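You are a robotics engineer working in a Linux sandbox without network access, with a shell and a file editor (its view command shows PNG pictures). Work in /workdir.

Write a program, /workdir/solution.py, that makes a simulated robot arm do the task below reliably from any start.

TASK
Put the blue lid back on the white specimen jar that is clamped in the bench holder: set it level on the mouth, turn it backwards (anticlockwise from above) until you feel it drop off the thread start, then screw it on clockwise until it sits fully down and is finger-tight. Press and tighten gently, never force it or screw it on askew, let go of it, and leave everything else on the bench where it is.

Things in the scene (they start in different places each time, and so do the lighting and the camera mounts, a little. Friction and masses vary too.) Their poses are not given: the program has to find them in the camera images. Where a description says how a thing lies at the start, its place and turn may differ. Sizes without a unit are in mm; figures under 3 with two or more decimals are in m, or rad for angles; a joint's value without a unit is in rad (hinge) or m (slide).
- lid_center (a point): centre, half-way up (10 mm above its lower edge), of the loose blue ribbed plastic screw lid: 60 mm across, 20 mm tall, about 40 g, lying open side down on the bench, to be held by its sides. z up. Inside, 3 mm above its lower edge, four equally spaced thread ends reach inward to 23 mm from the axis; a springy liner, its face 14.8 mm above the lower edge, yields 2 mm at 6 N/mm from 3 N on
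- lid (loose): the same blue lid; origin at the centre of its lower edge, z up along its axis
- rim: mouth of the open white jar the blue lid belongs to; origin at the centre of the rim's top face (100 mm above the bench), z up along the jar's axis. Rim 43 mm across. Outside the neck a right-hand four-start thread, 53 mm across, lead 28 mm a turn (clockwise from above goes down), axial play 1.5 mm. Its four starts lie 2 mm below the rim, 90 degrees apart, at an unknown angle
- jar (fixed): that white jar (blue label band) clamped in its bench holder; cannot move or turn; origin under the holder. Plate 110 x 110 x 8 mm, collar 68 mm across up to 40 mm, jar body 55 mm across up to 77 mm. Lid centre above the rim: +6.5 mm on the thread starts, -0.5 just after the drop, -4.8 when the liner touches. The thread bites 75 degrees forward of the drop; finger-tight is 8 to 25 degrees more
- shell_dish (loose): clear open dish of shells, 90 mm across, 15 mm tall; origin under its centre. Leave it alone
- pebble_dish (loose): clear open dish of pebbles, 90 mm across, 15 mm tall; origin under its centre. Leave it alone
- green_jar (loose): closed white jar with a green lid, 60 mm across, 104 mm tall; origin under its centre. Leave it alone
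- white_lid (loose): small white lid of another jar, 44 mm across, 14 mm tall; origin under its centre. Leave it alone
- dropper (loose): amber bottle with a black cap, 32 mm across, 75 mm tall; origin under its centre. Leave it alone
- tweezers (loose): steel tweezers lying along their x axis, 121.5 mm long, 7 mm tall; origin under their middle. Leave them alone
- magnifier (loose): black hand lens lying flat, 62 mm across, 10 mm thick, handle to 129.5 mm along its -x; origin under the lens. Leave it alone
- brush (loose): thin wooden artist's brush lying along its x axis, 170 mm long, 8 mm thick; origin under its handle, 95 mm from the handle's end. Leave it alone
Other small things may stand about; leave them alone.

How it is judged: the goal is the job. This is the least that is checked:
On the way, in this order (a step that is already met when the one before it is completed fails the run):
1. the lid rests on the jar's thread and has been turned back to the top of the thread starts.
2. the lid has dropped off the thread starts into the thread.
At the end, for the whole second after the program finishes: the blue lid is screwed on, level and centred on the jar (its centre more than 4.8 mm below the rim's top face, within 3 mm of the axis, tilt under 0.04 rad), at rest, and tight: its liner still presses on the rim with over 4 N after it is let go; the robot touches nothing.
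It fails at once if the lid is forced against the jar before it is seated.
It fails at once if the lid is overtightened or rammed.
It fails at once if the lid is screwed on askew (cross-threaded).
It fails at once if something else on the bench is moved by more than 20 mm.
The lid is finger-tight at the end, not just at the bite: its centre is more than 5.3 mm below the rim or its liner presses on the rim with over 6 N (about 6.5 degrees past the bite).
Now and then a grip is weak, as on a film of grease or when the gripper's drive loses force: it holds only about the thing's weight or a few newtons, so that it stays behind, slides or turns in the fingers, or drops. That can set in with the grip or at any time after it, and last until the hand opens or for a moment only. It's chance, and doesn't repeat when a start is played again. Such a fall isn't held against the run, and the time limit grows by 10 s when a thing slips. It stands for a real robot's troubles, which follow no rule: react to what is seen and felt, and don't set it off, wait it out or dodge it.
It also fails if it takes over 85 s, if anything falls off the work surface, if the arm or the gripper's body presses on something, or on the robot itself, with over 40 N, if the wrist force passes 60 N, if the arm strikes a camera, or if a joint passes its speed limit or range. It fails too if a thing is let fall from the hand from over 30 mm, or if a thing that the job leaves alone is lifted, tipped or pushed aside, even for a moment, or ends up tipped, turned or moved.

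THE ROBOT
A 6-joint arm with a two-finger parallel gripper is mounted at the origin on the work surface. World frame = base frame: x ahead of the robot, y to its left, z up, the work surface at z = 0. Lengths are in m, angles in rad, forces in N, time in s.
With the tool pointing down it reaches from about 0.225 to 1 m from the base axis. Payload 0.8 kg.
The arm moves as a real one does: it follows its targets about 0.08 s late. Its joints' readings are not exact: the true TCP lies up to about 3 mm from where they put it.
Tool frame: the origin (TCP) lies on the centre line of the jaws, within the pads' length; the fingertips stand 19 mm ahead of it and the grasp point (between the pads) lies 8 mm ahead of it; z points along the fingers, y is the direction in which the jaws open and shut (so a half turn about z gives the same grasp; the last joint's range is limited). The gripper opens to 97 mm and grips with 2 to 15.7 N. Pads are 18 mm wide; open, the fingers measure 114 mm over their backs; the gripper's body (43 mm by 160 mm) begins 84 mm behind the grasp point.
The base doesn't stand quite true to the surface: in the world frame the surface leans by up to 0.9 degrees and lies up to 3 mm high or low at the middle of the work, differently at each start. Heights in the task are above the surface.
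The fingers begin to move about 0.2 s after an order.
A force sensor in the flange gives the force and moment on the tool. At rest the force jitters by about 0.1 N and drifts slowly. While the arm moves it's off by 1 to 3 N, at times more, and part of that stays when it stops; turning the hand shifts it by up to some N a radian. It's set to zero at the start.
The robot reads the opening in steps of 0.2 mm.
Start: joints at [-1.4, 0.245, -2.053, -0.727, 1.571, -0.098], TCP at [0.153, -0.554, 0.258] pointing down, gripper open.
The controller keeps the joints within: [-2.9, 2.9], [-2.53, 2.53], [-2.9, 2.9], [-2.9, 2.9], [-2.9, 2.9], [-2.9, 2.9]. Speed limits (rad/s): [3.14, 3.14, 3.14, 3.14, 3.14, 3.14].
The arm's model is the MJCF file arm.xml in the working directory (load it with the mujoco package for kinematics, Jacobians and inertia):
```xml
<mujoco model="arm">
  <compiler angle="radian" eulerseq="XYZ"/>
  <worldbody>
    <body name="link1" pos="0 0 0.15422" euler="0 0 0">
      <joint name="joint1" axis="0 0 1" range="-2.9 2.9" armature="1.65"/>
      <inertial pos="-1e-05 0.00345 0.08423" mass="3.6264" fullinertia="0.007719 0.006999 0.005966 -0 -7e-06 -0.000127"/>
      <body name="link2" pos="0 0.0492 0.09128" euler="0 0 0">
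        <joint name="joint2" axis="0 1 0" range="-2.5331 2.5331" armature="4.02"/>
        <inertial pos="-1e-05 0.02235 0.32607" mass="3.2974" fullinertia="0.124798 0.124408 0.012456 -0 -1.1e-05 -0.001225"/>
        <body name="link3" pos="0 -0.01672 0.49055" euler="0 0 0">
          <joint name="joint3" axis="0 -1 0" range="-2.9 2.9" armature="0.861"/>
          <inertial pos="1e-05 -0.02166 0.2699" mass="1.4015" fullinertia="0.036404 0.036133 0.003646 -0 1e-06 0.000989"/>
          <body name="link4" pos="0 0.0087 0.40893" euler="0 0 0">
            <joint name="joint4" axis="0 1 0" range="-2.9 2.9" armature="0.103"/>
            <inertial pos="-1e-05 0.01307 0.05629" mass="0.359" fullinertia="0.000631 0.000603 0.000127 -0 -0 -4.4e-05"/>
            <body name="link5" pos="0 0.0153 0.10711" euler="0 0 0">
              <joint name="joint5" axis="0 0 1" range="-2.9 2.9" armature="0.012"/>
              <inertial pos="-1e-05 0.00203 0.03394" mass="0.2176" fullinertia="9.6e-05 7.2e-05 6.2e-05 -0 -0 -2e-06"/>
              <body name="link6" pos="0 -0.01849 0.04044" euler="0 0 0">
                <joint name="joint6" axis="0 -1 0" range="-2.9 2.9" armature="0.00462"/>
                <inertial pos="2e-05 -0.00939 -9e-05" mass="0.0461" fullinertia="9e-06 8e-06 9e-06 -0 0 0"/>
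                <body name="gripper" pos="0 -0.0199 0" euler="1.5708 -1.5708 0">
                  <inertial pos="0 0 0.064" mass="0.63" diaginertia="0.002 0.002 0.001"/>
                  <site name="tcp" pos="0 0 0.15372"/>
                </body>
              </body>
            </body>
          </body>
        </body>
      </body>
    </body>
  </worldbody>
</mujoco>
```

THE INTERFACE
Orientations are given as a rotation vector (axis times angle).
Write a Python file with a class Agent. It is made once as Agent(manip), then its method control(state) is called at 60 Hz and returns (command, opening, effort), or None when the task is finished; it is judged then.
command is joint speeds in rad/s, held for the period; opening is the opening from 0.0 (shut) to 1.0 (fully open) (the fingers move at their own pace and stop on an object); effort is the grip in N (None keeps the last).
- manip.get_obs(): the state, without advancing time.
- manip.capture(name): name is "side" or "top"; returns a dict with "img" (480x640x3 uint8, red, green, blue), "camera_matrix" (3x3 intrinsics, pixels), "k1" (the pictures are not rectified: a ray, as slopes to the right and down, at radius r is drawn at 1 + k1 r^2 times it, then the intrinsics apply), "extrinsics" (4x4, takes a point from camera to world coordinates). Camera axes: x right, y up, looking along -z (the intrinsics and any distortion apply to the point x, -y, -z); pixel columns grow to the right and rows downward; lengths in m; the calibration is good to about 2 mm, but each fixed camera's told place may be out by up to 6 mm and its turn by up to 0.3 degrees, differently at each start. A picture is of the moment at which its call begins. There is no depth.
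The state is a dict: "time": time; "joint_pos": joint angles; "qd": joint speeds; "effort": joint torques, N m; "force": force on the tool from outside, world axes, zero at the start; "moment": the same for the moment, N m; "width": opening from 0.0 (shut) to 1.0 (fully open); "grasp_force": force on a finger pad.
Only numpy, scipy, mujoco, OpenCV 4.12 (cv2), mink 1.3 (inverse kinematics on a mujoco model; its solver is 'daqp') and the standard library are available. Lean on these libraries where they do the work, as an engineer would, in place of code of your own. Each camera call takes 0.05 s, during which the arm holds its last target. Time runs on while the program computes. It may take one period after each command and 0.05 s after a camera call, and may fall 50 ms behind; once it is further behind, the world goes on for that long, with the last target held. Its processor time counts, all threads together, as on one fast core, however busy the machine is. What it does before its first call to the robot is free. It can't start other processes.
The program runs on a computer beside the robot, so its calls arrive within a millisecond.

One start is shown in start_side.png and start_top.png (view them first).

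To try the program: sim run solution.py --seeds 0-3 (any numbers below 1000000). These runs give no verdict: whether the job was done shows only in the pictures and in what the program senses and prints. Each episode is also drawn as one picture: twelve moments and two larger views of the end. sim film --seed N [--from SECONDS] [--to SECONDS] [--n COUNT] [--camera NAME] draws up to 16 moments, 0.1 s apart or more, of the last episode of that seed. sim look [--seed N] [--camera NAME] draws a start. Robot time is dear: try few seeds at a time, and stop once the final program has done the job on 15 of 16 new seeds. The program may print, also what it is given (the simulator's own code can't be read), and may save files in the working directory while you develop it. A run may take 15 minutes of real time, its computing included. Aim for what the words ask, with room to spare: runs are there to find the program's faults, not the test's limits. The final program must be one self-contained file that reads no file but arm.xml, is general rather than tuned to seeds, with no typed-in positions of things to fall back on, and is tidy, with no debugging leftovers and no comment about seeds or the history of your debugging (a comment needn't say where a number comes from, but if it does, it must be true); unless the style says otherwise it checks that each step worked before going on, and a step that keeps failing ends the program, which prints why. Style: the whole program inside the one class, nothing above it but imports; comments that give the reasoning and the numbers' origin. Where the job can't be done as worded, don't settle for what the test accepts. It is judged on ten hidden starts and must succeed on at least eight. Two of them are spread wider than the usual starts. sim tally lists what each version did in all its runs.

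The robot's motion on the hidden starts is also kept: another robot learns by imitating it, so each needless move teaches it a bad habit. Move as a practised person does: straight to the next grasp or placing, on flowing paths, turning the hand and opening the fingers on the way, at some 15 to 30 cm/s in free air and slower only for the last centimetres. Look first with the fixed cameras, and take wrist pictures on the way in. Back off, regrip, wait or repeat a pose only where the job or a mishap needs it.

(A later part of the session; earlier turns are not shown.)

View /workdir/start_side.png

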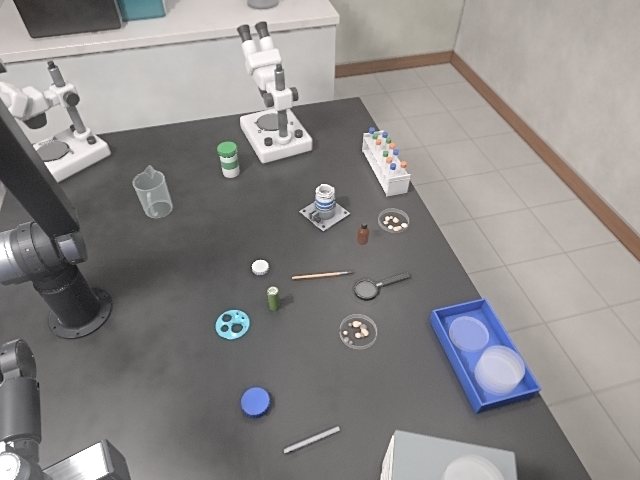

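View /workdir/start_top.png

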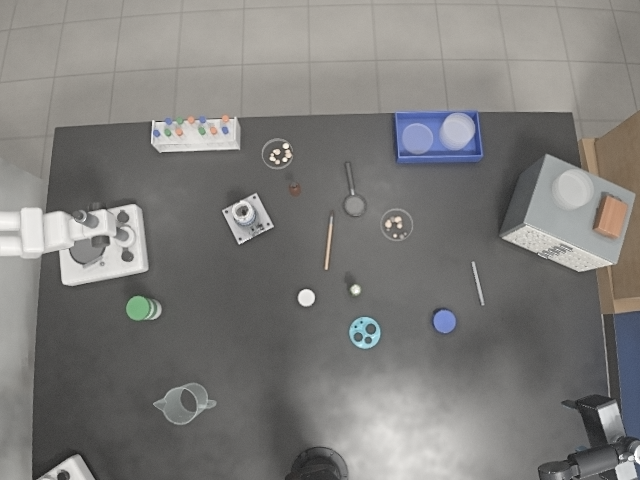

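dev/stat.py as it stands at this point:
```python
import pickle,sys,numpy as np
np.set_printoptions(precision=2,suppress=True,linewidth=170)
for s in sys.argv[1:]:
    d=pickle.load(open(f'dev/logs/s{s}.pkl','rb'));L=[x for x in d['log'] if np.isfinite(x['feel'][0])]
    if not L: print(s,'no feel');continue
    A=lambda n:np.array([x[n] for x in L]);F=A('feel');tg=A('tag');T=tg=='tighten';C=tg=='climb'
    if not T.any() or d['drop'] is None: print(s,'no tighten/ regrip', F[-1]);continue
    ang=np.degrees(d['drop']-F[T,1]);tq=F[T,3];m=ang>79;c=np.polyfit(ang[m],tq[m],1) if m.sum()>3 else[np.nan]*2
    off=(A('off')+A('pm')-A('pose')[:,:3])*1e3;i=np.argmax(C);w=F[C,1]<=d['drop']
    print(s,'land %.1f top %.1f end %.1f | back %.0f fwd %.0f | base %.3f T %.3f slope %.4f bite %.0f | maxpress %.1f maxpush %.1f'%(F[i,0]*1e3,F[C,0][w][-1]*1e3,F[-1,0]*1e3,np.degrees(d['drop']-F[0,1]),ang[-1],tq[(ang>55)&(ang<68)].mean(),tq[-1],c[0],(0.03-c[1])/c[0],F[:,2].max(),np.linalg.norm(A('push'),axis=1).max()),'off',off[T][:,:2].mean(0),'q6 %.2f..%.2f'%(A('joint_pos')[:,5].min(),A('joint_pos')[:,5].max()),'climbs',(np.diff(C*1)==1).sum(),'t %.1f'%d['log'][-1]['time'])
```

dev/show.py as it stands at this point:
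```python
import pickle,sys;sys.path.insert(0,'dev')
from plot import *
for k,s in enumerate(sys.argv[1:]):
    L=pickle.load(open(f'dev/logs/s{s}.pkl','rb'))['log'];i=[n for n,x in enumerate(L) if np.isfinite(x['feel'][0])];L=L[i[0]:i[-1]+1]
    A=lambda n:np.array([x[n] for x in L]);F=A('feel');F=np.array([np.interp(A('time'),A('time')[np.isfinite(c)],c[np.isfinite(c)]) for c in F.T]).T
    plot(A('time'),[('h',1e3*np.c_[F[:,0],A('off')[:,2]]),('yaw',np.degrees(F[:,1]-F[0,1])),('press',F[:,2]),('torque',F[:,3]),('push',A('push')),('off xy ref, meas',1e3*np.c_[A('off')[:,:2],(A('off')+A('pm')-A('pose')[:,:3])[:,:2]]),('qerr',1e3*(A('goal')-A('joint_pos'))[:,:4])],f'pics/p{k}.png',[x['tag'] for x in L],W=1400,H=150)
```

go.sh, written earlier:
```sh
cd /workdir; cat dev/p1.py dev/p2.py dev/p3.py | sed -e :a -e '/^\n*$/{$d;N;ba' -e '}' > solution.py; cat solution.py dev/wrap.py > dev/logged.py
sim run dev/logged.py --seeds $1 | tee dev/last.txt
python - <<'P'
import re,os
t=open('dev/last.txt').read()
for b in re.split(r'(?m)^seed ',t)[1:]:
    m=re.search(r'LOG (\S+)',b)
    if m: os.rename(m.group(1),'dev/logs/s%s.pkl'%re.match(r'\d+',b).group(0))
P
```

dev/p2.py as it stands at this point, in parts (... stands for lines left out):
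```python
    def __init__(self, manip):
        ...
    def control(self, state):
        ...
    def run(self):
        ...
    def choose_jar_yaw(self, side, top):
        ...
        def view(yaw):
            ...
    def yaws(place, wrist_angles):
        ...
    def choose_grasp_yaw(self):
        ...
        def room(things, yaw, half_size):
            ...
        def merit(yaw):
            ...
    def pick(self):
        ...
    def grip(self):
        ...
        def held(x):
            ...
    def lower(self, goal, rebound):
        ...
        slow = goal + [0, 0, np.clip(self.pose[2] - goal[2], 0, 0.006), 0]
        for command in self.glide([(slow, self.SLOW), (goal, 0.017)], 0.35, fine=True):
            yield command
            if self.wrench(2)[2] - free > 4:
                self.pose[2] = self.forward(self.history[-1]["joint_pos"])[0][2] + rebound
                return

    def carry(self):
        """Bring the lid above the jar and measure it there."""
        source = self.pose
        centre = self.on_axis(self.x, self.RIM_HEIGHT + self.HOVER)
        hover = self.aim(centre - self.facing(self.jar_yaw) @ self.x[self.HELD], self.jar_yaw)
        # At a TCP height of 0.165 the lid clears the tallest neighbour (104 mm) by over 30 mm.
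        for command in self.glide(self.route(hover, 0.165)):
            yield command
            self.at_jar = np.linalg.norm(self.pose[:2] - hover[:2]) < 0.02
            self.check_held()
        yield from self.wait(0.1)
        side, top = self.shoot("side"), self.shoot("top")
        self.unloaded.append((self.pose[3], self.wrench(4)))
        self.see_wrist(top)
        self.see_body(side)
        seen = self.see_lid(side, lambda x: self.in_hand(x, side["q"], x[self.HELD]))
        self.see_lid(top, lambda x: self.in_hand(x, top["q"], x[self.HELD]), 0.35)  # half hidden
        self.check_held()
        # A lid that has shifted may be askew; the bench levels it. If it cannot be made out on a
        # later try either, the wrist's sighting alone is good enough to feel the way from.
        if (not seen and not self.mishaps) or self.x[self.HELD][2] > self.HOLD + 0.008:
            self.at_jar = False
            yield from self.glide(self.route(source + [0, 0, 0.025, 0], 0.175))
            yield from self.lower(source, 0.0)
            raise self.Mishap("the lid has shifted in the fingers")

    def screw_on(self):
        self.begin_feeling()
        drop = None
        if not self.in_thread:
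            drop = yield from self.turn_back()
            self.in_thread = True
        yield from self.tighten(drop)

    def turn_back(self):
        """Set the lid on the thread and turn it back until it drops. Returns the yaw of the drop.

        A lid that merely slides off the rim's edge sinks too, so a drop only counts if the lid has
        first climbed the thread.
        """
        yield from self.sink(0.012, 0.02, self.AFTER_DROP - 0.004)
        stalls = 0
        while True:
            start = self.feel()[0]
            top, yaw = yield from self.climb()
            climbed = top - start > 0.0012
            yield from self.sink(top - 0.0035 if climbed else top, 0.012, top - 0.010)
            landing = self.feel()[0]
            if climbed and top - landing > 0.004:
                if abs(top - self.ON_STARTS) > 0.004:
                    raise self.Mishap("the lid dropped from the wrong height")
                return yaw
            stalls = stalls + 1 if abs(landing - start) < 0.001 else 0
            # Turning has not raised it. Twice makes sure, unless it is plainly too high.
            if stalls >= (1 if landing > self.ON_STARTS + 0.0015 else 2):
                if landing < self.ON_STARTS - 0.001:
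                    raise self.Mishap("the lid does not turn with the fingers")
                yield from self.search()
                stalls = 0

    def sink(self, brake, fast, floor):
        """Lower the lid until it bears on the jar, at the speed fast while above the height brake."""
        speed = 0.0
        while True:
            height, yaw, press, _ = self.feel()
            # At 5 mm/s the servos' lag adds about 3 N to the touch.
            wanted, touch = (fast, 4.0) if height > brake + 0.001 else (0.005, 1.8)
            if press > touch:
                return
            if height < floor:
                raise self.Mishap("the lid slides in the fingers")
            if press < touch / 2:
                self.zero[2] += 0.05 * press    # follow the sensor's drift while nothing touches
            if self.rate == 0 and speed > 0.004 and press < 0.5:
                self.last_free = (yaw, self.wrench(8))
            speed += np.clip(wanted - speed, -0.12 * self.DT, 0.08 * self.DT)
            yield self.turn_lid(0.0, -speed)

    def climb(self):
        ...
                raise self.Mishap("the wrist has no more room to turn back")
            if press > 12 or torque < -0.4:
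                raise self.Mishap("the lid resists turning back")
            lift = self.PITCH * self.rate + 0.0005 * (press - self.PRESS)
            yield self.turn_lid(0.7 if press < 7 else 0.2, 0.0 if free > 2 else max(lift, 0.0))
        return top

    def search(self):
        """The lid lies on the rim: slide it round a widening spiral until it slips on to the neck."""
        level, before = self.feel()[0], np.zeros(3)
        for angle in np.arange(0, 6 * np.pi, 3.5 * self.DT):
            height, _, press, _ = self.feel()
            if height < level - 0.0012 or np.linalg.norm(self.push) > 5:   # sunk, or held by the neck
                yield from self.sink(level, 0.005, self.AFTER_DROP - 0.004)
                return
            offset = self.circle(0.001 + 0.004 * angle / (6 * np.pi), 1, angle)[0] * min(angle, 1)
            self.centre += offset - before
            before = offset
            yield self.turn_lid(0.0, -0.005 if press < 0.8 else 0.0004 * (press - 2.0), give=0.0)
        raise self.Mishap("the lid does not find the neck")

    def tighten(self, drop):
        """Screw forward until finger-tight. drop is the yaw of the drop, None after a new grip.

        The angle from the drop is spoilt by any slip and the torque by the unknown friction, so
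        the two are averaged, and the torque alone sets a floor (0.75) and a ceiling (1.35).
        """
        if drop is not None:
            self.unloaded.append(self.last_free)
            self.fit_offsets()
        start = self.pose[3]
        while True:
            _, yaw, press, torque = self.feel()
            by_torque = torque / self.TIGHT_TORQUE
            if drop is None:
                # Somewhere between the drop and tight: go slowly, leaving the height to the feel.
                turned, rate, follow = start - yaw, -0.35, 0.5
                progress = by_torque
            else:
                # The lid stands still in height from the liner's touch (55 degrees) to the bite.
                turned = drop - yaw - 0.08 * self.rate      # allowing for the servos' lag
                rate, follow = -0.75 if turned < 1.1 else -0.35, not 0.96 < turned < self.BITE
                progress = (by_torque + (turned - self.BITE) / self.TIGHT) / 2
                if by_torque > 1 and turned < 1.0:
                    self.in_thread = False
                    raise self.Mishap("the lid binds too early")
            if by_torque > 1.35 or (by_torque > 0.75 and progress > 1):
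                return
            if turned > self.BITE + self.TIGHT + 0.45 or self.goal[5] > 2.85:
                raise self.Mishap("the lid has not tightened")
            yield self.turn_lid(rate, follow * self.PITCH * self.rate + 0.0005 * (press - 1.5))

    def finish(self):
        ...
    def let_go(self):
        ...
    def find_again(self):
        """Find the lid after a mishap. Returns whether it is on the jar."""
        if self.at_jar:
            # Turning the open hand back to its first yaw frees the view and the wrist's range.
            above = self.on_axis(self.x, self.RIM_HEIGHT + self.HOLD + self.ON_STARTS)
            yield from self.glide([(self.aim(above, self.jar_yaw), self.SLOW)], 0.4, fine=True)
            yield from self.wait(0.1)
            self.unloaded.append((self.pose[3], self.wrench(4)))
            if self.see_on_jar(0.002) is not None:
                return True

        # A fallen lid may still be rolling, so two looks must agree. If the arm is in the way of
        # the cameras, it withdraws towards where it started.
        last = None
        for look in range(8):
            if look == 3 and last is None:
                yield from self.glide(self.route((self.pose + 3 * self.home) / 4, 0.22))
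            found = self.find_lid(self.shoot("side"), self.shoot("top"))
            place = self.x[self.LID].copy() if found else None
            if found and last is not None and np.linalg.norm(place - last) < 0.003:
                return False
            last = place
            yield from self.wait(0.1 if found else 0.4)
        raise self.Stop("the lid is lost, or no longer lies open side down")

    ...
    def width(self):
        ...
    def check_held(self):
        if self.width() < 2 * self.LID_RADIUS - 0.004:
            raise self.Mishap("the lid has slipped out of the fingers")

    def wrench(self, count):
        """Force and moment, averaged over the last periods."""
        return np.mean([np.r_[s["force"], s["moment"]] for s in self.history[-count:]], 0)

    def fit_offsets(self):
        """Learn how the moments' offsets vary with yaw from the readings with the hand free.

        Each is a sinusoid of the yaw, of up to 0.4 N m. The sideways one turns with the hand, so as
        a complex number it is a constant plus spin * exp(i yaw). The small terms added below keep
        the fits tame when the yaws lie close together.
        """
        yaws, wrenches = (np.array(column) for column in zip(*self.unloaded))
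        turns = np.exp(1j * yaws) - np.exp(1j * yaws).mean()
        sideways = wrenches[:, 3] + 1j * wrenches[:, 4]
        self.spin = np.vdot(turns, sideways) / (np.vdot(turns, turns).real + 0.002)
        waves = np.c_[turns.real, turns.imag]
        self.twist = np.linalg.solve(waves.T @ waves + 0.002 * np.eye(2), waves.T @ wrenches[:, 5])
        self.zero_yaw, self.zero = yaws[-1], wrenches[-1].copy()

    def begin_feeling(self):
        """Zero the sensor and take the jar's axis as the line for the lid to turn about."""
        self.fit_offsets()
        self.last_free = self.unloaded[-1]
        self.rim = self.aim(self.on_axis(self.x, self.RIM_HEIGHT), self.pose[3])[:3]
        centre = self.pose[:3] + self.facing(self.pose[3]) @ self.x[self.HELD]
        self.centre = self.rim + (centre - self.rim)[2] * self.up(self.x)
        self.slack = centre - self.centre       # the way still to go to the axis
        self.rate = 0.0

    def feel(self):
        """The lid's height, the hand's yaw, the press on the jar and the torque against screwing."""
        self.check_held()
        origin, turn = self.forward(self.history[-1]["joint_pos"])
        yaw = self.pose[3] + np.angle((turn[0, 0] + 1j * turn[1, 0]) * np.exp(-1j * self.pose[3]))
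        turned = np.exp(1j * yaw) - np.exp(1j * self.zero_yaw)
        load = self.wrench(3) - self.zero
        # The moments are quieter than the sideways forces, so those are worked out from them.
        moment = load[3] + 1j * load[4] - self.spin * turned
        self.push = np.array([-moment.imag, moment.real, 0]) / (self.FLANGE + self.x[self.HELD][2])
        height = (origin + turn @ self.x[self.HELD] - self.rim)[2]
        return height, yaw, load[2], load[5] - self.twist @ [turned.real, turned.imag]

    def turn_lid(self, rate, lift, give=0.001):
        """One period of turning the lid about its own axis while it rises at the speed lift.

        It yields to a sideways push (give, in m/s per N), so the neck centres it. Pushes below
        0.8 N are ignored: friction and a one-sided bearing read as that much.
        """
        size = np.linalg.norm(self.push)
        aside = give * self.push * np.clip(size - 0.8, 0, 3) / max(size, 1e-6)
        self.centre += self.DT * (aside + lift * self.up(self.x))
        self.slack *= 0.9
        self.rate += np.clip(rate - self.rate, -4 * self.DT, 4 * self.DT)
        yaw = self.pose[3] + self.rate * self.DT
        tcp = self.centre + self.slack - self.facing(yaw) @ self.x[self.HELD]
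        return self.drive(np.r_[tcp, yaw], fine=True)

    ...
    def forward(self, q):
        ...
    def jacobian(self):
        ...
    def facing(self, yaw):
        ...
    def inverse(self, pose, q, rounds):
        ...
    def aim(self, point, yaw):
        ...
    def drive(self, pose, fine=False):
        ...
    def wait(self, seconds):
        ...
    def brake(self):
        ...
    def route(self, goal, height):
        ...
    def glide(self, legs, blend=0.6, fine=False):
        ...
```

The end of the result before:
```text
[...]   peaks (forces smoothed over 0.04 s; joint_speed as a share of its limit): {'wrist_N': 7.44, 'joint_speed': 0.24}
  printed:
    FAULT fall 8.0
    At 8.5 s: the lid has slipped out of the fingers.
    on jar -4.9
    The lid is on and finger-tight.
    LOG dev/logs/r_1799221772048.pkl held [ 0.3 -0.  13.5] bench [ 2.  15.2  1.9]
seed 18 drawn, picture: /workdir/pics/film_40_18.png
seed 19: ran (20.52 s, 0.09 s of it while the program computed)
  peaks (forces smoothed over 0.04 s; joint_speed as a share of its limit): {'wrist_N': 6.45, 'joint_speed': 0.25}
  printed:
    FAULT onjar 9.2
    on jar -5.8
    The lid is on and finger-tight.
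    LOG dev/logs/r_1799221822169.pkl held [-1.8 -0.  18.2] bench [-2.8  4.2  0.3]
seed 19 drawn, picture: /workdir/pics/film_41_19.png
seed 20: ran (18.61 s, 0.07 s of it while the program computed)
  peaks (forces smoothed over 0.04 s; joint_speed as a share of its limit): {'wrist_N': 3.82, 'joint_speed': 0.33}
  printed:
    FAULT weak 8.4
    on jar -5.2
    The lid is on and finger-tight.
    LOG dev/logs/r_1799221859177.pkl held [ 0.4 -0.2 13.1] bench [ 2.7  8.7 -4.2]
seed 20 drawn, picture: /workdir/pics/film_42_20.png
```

```bash
cd /workdir; python dev/stat.py 17 18 19 20; python dev/show.py 19 20
```

View /workdir/pics/film_40_18.png

View /workdir/pics/p0.png

View /workdir/pics/p1.png

```text
17 land 2.5 top 6.6 end -5.0 | back 59 fwd 88 | base 0.011 T 0.158 slope 0.0099 bite 76 | maxpress 4.9 maxpush 3.3 off [-0.37 -0.84] q6 0.00..1.79 climbs 1 t 22.3
18 land 4.2 top 5.7 end -6.2 | back 23 fwd 92 | base 0.014 T 0.125 slope 0.0054 bite 75 | maxpress 8.0 maxpush 4.9 off [ 0.05 -0.08] q6 0.64..2.51 climbs 1 t 24.2
19 land 8.5 top 9.1 end -2.8 | back 99 fwd 88 | base 0.025 T 0.153 slope 0.0061 bite 68 | maxpress 6.7 maxpush 3.9 off [-1.   0.2] q6 -0.73..1.26 climbs 2 t 19.1
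20 land 5.2 top 6.9 end -5.6 | back 30 fwd 92 | base 0.030 T 0.122 slope 0.0028 bite 61 | maxpress 4.5 maxpush 2.4 off [ 0.79 -0.49] q6 0.51..2.39 climbs 1 t 17.2
```

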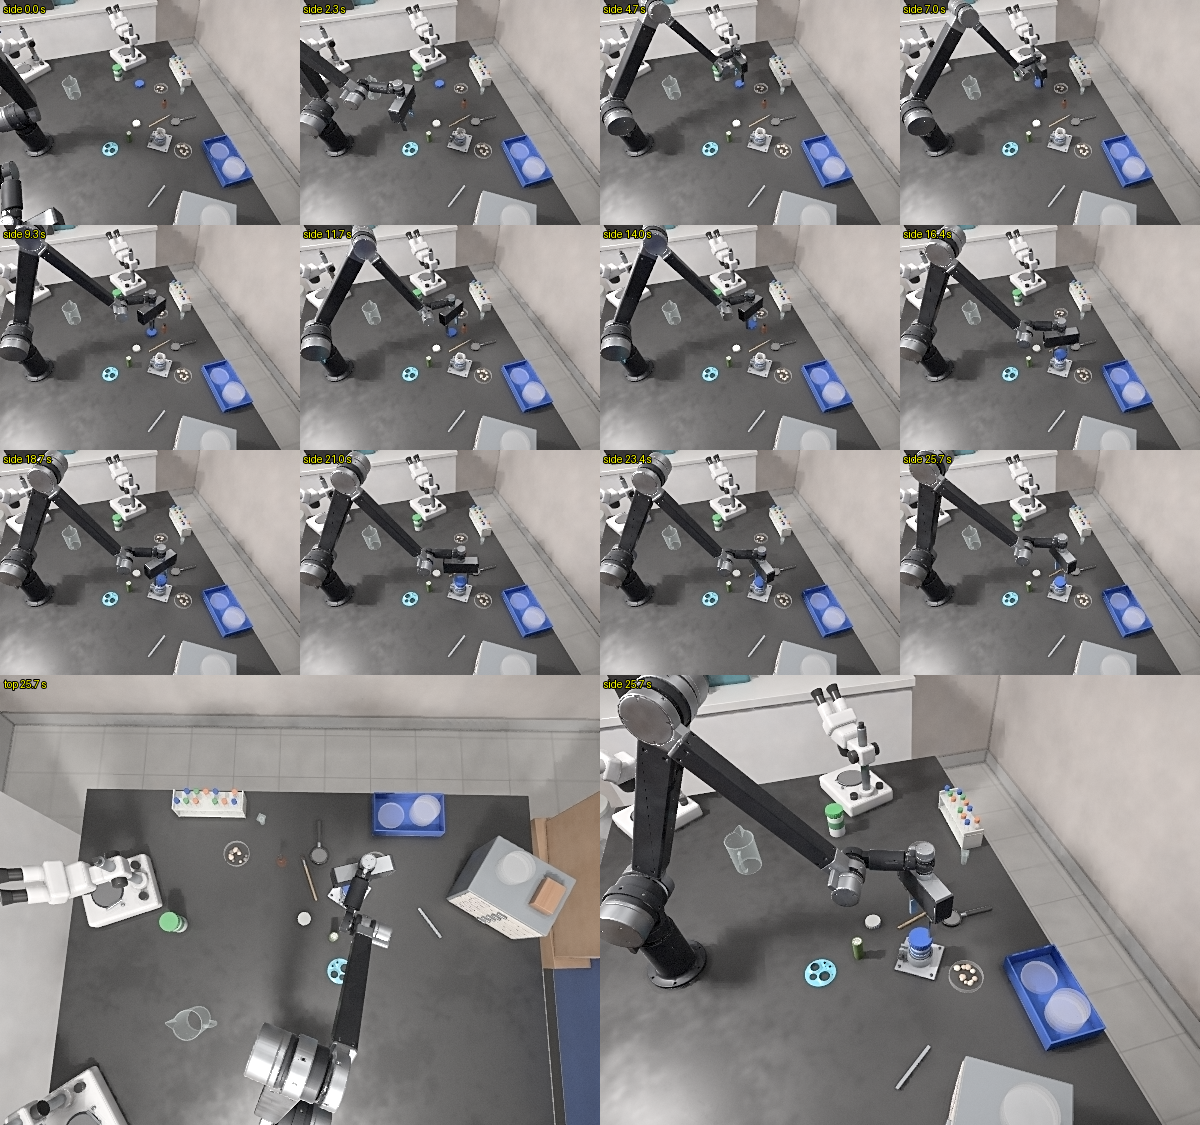

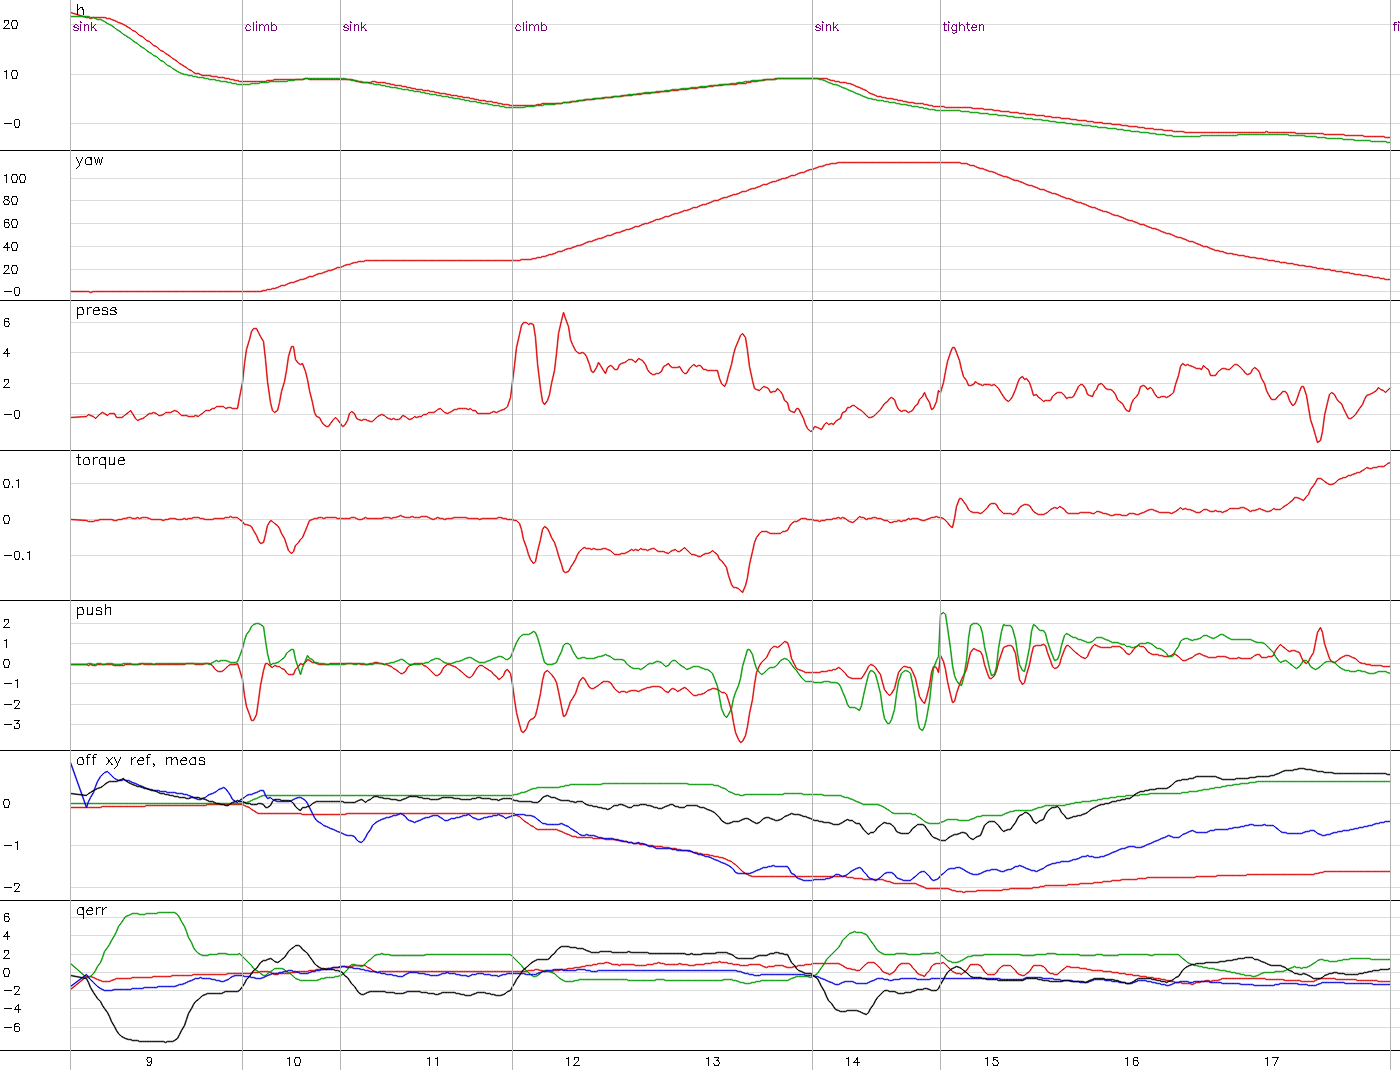

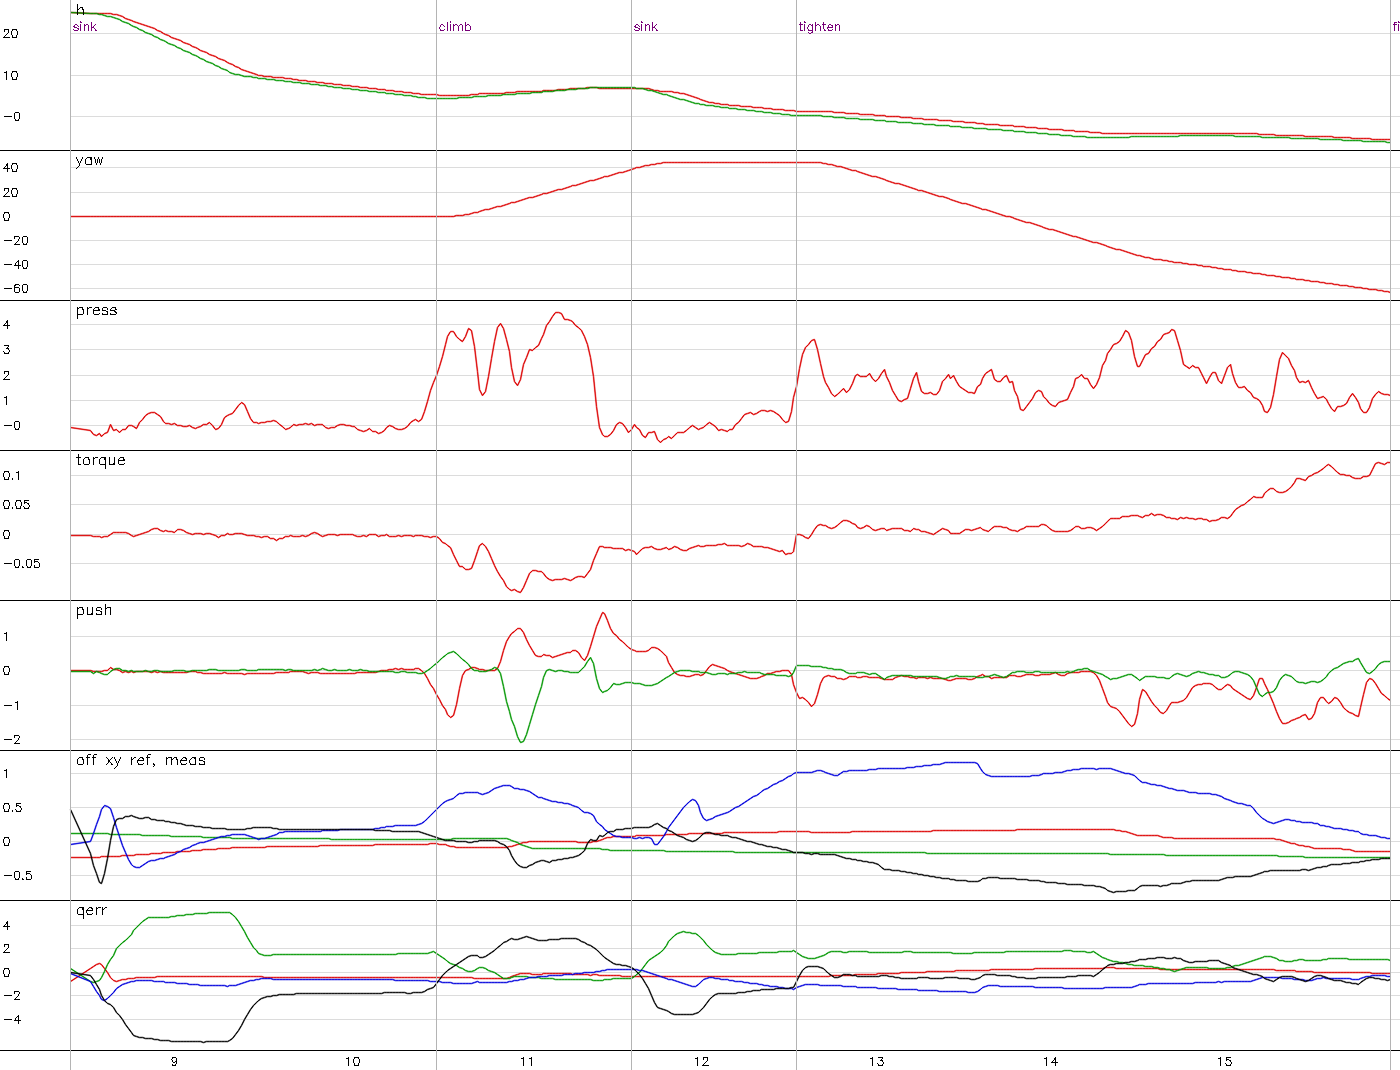

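```bash
cd /workdir; cat > dev/sub.py <<'E'
def sub(f,*pairs):
    p=open(f).read()
    for a,b in pairs:
        assert a in p,a
        p=p.replace(a,b)
    open(f,'w').write(p)
def cut(f,a,b,new):
    p=open(f).read();i=p.index(a);j=p.index(b,i);open(f,'w').write(p[:i]+new+p[j:])
E
python - <<'E'
exec(open('dev/sub.py').read())
cut('dev/p2.py',"    def fit_offsets(","        self.rim = self.aim",'''    def fit_twist(self):
        """Fit the offset of the torque about the vertical, a sinusoid of the yaw (0.1 N m a radian).

        The small term added keeps the fit tame when the readings' yaws lie close together.
        """
        yaws, wrenches = (np.array(column) for column in zip(*self.unloaded))
        waves = np.c_[np.cos(yaws), np.sin(yaws)]
        spread = waves - waves.mean(0)
        fit = np.linalg.solve(spread.T @ spread + 0.002 * np.eye(2), spread.T @ wrenches[:, 5])
        self.twist = np.r_[fit, wrenches[-1, 5] - fit @ waves[-1]]

    def begin_feeling(self):
        """Zero the sensor and take the jar's axis as the line for the lid to turn about.

        The sideways moment's offset (up to 0.4 N m) turns with the hand, so as a complex number it
        is a constant plus a multiple of exp(i yaw).
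        """
        yaws, wrenches = (np.array(column) for column in zip(*self.unloaded))
        turns, moments = np.exp(1j * yaws), wrenches[:, 3] + 1j * wrenches[:, 4]
        spread = turns - turns.mean()
        spin = np.vdot(spread, moments) / (np.vdot(spread, spread).real + 0.002)
        self.sideways = np.array([spin, moments[-1] - spin * turns[-1]])
        self.fit_twist()
        self.press_zero, self.last_free = wrenches[-1, 2], self.unloaded[-1]
        self.push = np.zeros(3)

''')
cut('dev/p2.py',"        turned = np.exp(1j * yaw)","    def turn_lid",'''        wrench = self.wrench(3)
        # The moments are quieter than the sideways forces, so the push is worked out from them. It
        # is smoothed over 0.15 s, or yielding to it would feed the arm's 4 Hz sway.
        moment = wrench[3] + 1j * wrench[4] - self.sideways @ [np.exp(1j * yaw), 1]
        push = np.array([-moment.imag, moment.real, 0]) / (self.FLANGE + self.x[self.HELD][2])
        self.push += (push - self.push) * self.DT / 0.15
        height = (origin + turn @ self.x[self.HELD] - self.rim)[2]
        torque = wrench[5] - self.twist @ [np.cos(yaw), np.sin(yaw), 1]
        return height, yaw, wrench[2] - self.press_zero, torque

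''')
sub('dev/p2.py',("self.zero[2] += 0.05 * press    #","self.press_zero += 0.05 * press     #"),("            self.fit_offsets()","            self.fit_twist()"),("np.linalg.norm(self.push) > 5","np.linalg.norm(self.push) > 4"))
E
for f in noturn:21 noturnt:22 off:23; do bash dev/go.sh ${f#*:} ${f%:*} | grep -v '1 run'; done; python dev/stat.py 21 22 23; python dev/show.py 21 22 23
```

```text
seed 21: ran (24.37 s, 0.08 s of it while the program computed)
  peaks (forces smoothed over 0.04 s; joint_speed as a share of its limit): {'wrist_N': 9.03, 'joint_speed': 0.44}
  printed:
    FAULT noturn 10.7
    At 13.2 s: the lid slides in the fingers.
    on jar 1.8
    on jar -5.0
    The lid is on and finger-tight.
    LOG dev/logs/r_1799221954572.pkl held [-0.   0.  14.1] bench [ -0.3 -17.2  -6.5]
seed 21 drawn, picture: /workdir/pics/film_43_21.png
seed 22: ran (25.93 s)
  peaks (forces smoothed over 0.04 s; joint_speed as a share of its limit): {'wrist_N': 5.9, 'joint_speed': 0.48}
  printed:
    FAULT noturnt 14.8
    At 18.0 s: the lid has not tightened.
    on jar -2.9
    on jar -4.9
    The lid is on and finger-tight.
    LOG dev/logs/r_1799222077684.pkl held [-0.1  0.  14.3] bench [ 2.3 -6.1 -2.1]
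seed 22 drawn, picture: /workdir/pics/film_44_22.png
seed 23: ran (36.22 s, 0.05 s of it while the program computed)
  peaks (forces smoothed over 0.04 s; joint_speed as a share of its limit): {'wrist_N': 10.33, 'joint_speed': 0.48}
  printed:
    At 23.3 s: the wrist has no more room to turn back.
    on jar None
    Stopped: the lid is lost, or no longer lies open side down.
    LOG dev/logs/r_1799222239608.pkl held [-1.  -0.3 13.1] bench [ 2.4 -5.8 -2. ]
seed 23 drawn, picture: /workdir/pics/film_45_23.png
21 land 1.5 top 6.6 end -5.4 | back 63 fwd 91 | base 0.006 T 0.128 slope 0.0072 bite 76 | maxpress 6.0 maxpush 5.5 off [-0.91 -0.25] q6 -0.06..1.80 climbs 2 t 22.9
22 no tighten/ regrip [-0.   -2.28  0.99  0.15]
23 no tighten/ regrip [0.01 2.94 7.01 0.01]
```

View /workdir/pics/p2.png

View /workdir/pics/film_45_23.png

View /workdir/pics/p1.png

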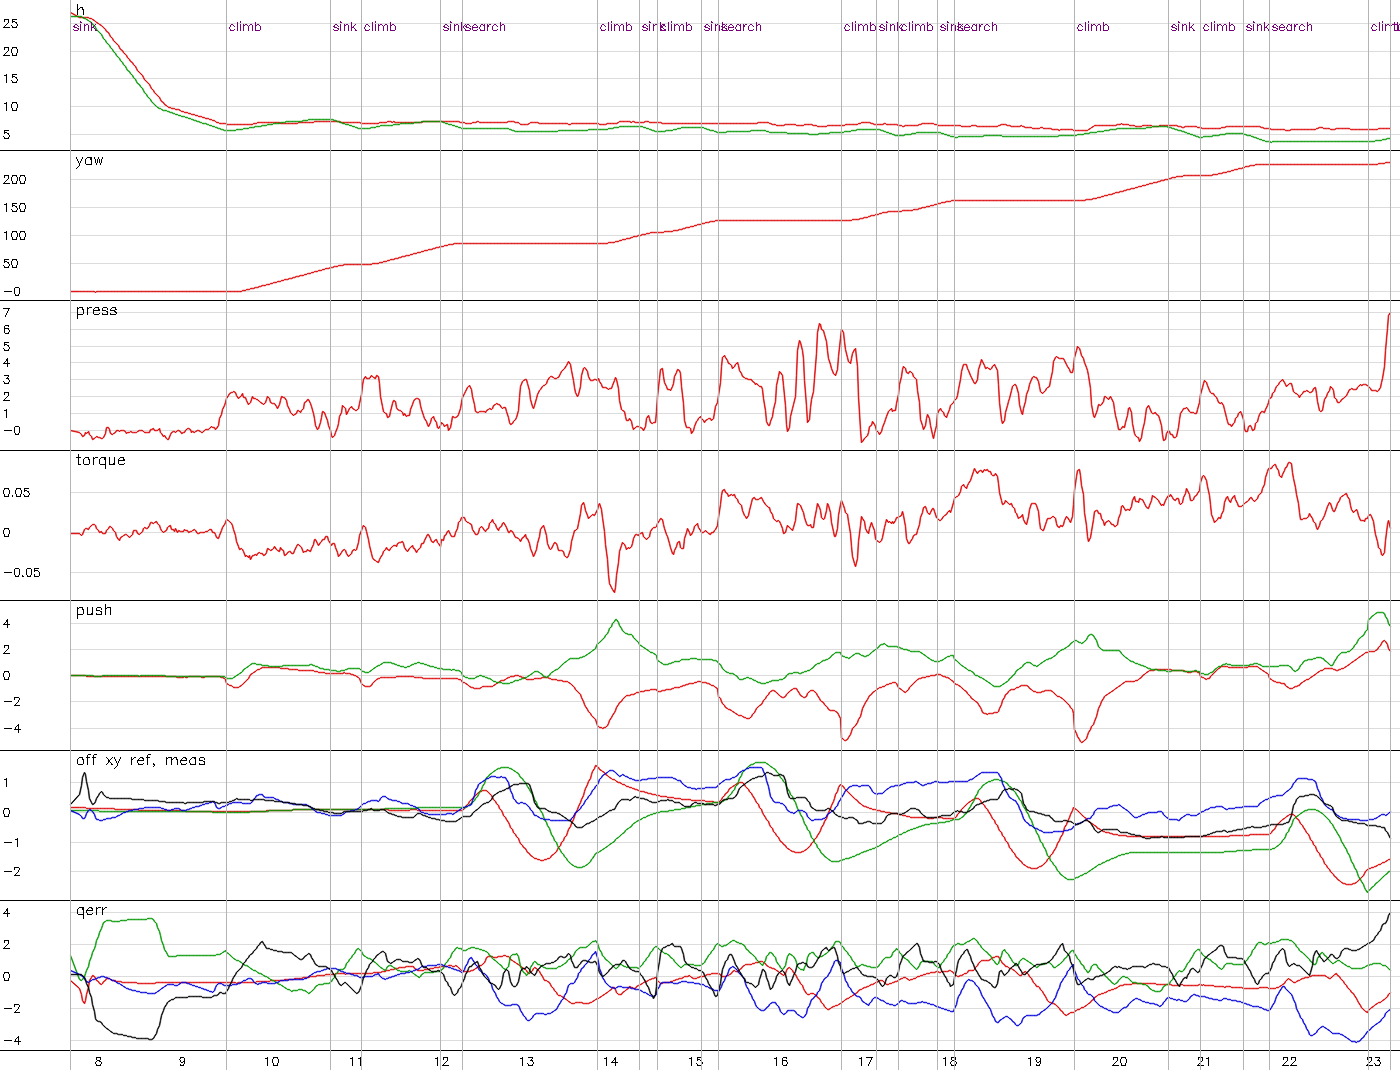

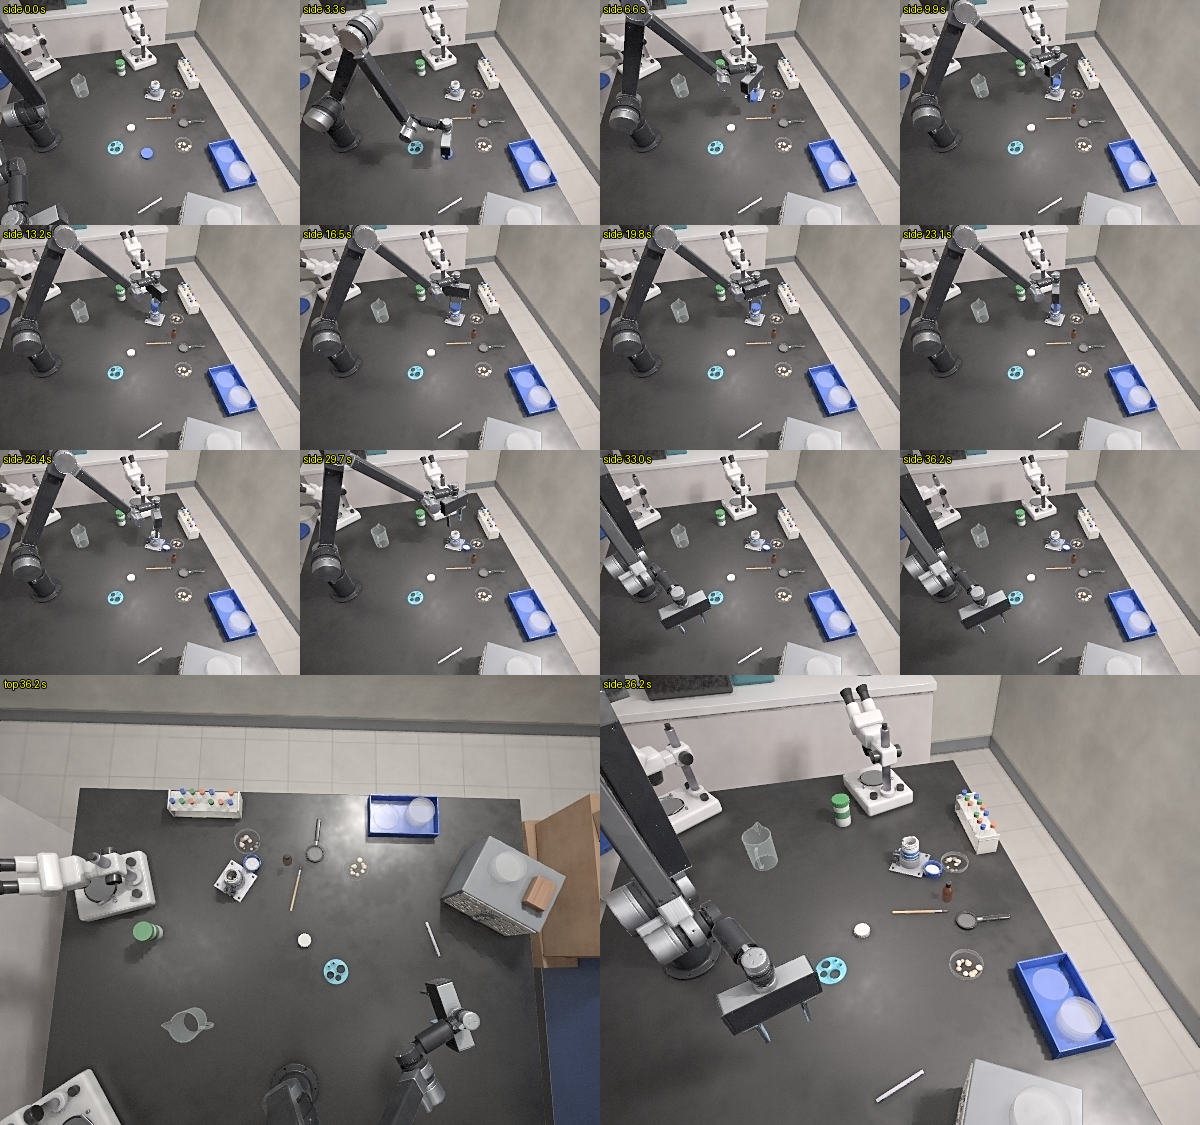

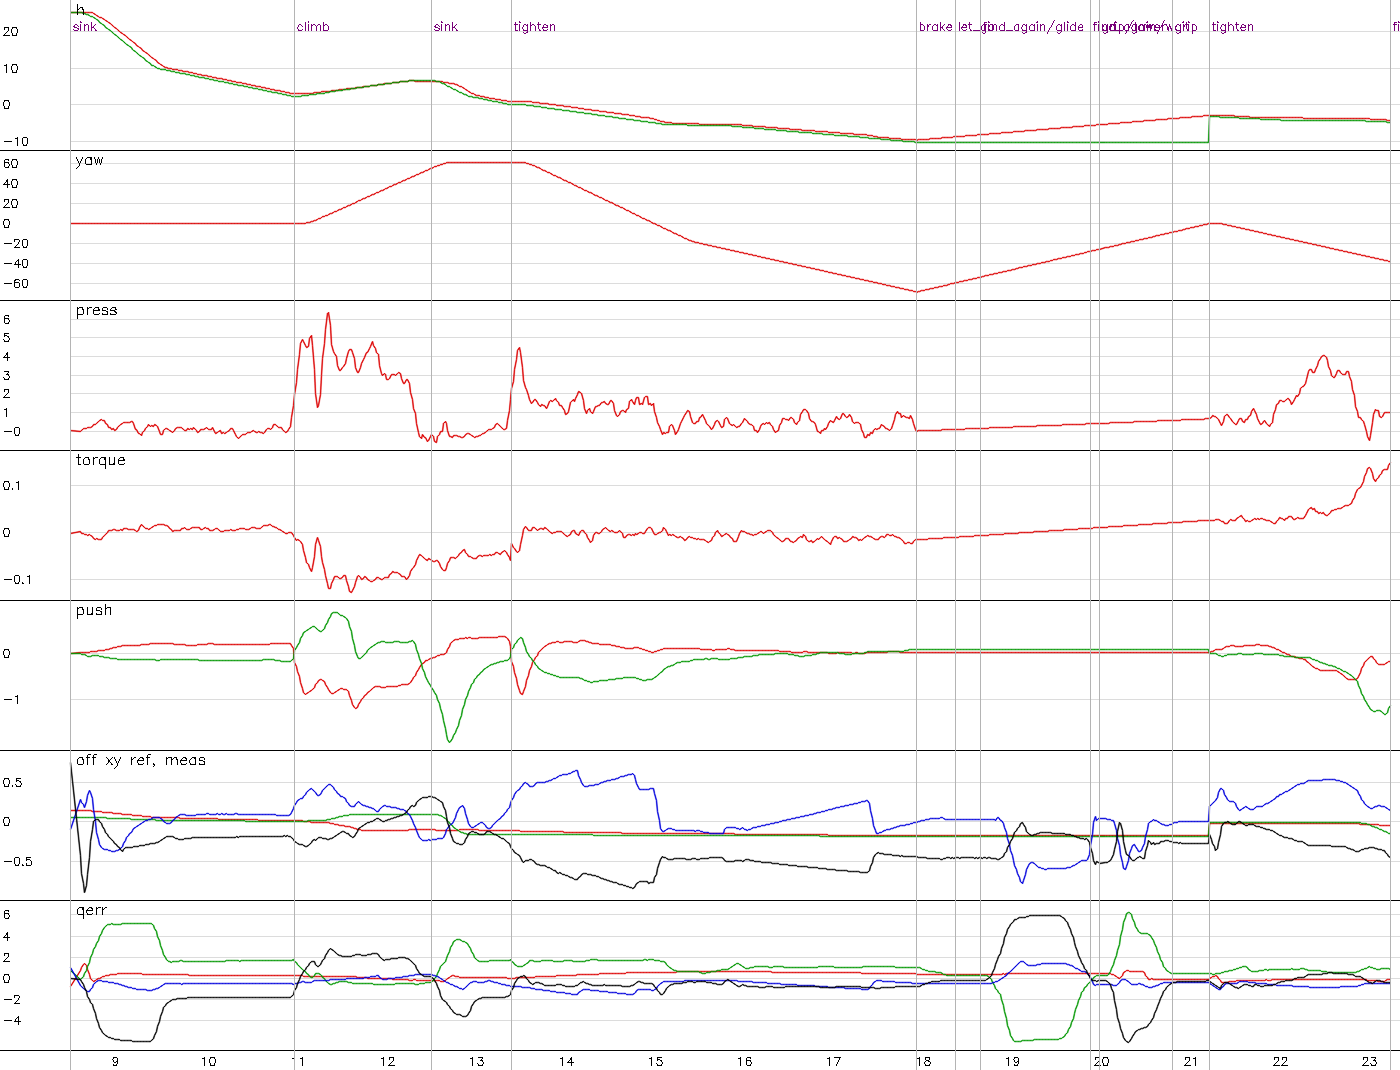

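```bash
cd /workdir; python - <<'E'
exec(open('dev/sub.py').read())
cut('dev/p2.py',"    def carry(self)","        yield from self.wait(0.1)\n        side, top",'''    def transport(self, goal):
        """Move the lid. At a TCP height of 0.17 it clears the tallest neighbour by some 40 mm."""
        for command in self.glide(self.route(goal, 0.17)):
            yield command
            self.at_jar = np.linalg.norm(self.pose[:2] - self.x[self.JAR]) < 0.025
            self.check_held()

    def put_back(self):
        """Return the lid to where it was picked up; the bench sets it level again."""
        yield from self.transport(self.source + [0, 0, 0.025, 0])
        yield from self.lower(self.source, 0.0)

    def carry(self):
        """Bring the lid above the jar and measure it there."""
        self.source = self.pose
        centre = self.on_axis(self.x, self.RIM_HEIGHT + self.HOVER)
        hover = self.aim(centre - self.facing(self.jar_yaw) @ self.x[self.HELD], self.jar_yaw)
        yield from self.transport(hover)
''')
cut('dev/p2.py',"        # A lid that has shifted","    def screw_on",'''        # A lid that has shifted may be askew. If it cannot be made out on a later try either, the
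        # sightings of the hand alone are good enough to feel the way from.
        if (not seen and not self.mishaps) or self.x[self.HELD][2] > self.HOLD + 0.008:
            yield from self.put_back()
            raise self.Mishap("the lid has shifted in the fingers")

''')
sub('dev/p2.py',('''                yield from self.search()
''','''                if self.goal[5] < -1.8:
                    yield from self.put_back()      # let go on the rim, it might fall off
                    raise self.Mishap("the lid does not find the neck")
                yield from self.search()
'''))
cut('dev/p2.py',"    def search(","    def tighten",'''    def search(self):
        """The lid lies on the rim: slide it about under a light press until it slips on to the neck.

        The path is a spiral out to 5 mm. If the neck blocks it, the push points to the neck's
        centre, and the lid follows that for up to 8 mm, or until it is pushed from the other side.
        """
        angles = np.arange(0, 6 * np.pi, 3.5 * self.DT)
        radii = 0.001 * np.minimum(angles, 1) + 0.004 * angles / angles[-1]
        steps = list(np.diff([radii * np.cos(angles), radii * np.sin(angles), 0 * radii]).T)
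        level, heading = self.feel()[0], None
        while steps:
            height, _, press, _ = self.feel()
            if height < level - 0.0012 or (heading is not None and self.push @ heading < -2.5):
                break
            if heading is None and np.linalg.norm(self.push) > 3:
                heading = self.push / np.linalg.norm(self.push)
                steps = [0.007 * self.DT * heading] * 70
            self.centre += steps.pop(0)
            yield self.turn_lid(0.0, -0.005 if press < 0.8 else 0.0006 * (press - 1.8), give=0.0)
        yield from self.sink(level, 0.005, self.AFTER_DROP - 0.004)

''')
E
bash dev/go.sh 23-24 off | grep -v '2 run'; python dev/stat.py 23 24; python dev/show.py 23 24
python - <<'E'
import pickle,glob,numpy as np,cv2
d=pickle.load(open(sorted(glob.glob('dev/cap_*'))[0],'rb'))
def ray(c,u):
    r=cv2.undistortPoints(np.array([[u]],float),c['camera_matrix'],np.array([c['k1'],0,0,0]))[0,0];return c['extrinsics'][:3,3],c['extrinsics'][:3,:3]@[r[0],-r[1],-1]
for t,s in(((476,250),(343,398)),((531,176),(457,430)),((553,213),(407,452))):
    (a,u),(b,v)=ray(d['top'],t),ray(d['side'],s);k=np.linalg.lstsq(np.c_[u,-v],b-a,rcond=None)[0];print(a+k[0]*u,b+k[1]*v)
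E
```

View /workdir/pics/p0.png

```text
seed 23: ran (29.78 s, 0.05 s of it while the program computed)
  peaks (forces smoothed over 0.04 s; joint_speed as a share of its limit): {'wrist_N': 14.71, 'joint_speed': 0.32}
  printed:
    At 5.2 s: the lid has slipped out of the fingers.
    on jar -4.4
    The lid is on and finger-tight.
    LOG dev/logs/r_1799222480391.pkl held [-1.3 -0.3 14.4] bench [ 1.6 -1.8 -2.2]
seed 24: ran (23.43 s, 0.05 s of it while the program computed)
  peaks (forces smoothed over 0.04 s; joint_speed as a share of its limit): {'wrist_N': 5.47, 'joint_speed': 0.26}
  printed:
    on jar -3.6
    The lid is on and finger-tight.
    LOG dev/logs/r_1799222417813.pkl held [ 0.2 -0.1 13.9] bench [ 1.2  8.2 10.3]
seed 23 drawn, picture: /workdir/pics/film_47_23.png
seed 24 drawn, picture: /workdir/pics/film_47_24.png
23 land 6.0 top 6.2 end -6.2 | back 165 fwd 89 | base 0.107 T 0.146 slope 0.0039 bite 60 | maxpress 7.8 maxpush 3.6 off [-2.38  3.03] q6 -1.81..1.32 climbs 4 t 28.3
24 land 7.3 top 5.4 end -6.5 | back 86 fwd 90 | base 0.012 T 0.146 slope 0.0070 bite 73 | maxpress 6.5 maxpush 3.7 off [-2.9   2.35] q6 -0.54..1.28 climbs 4 t 22.0
[ 0.56643013 -0.42331601  0.08681029] [ 0.57649891 -0.42352254  0.08834637]
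[ 0.73686856 -0.54894634  0.16620521] [ 0.73445235 -0.54874962  0.16533387]
[ 0.63383252 -0.5728473   0.20748389] [ 0.63014445 -0.57270608  0.20655841]
```

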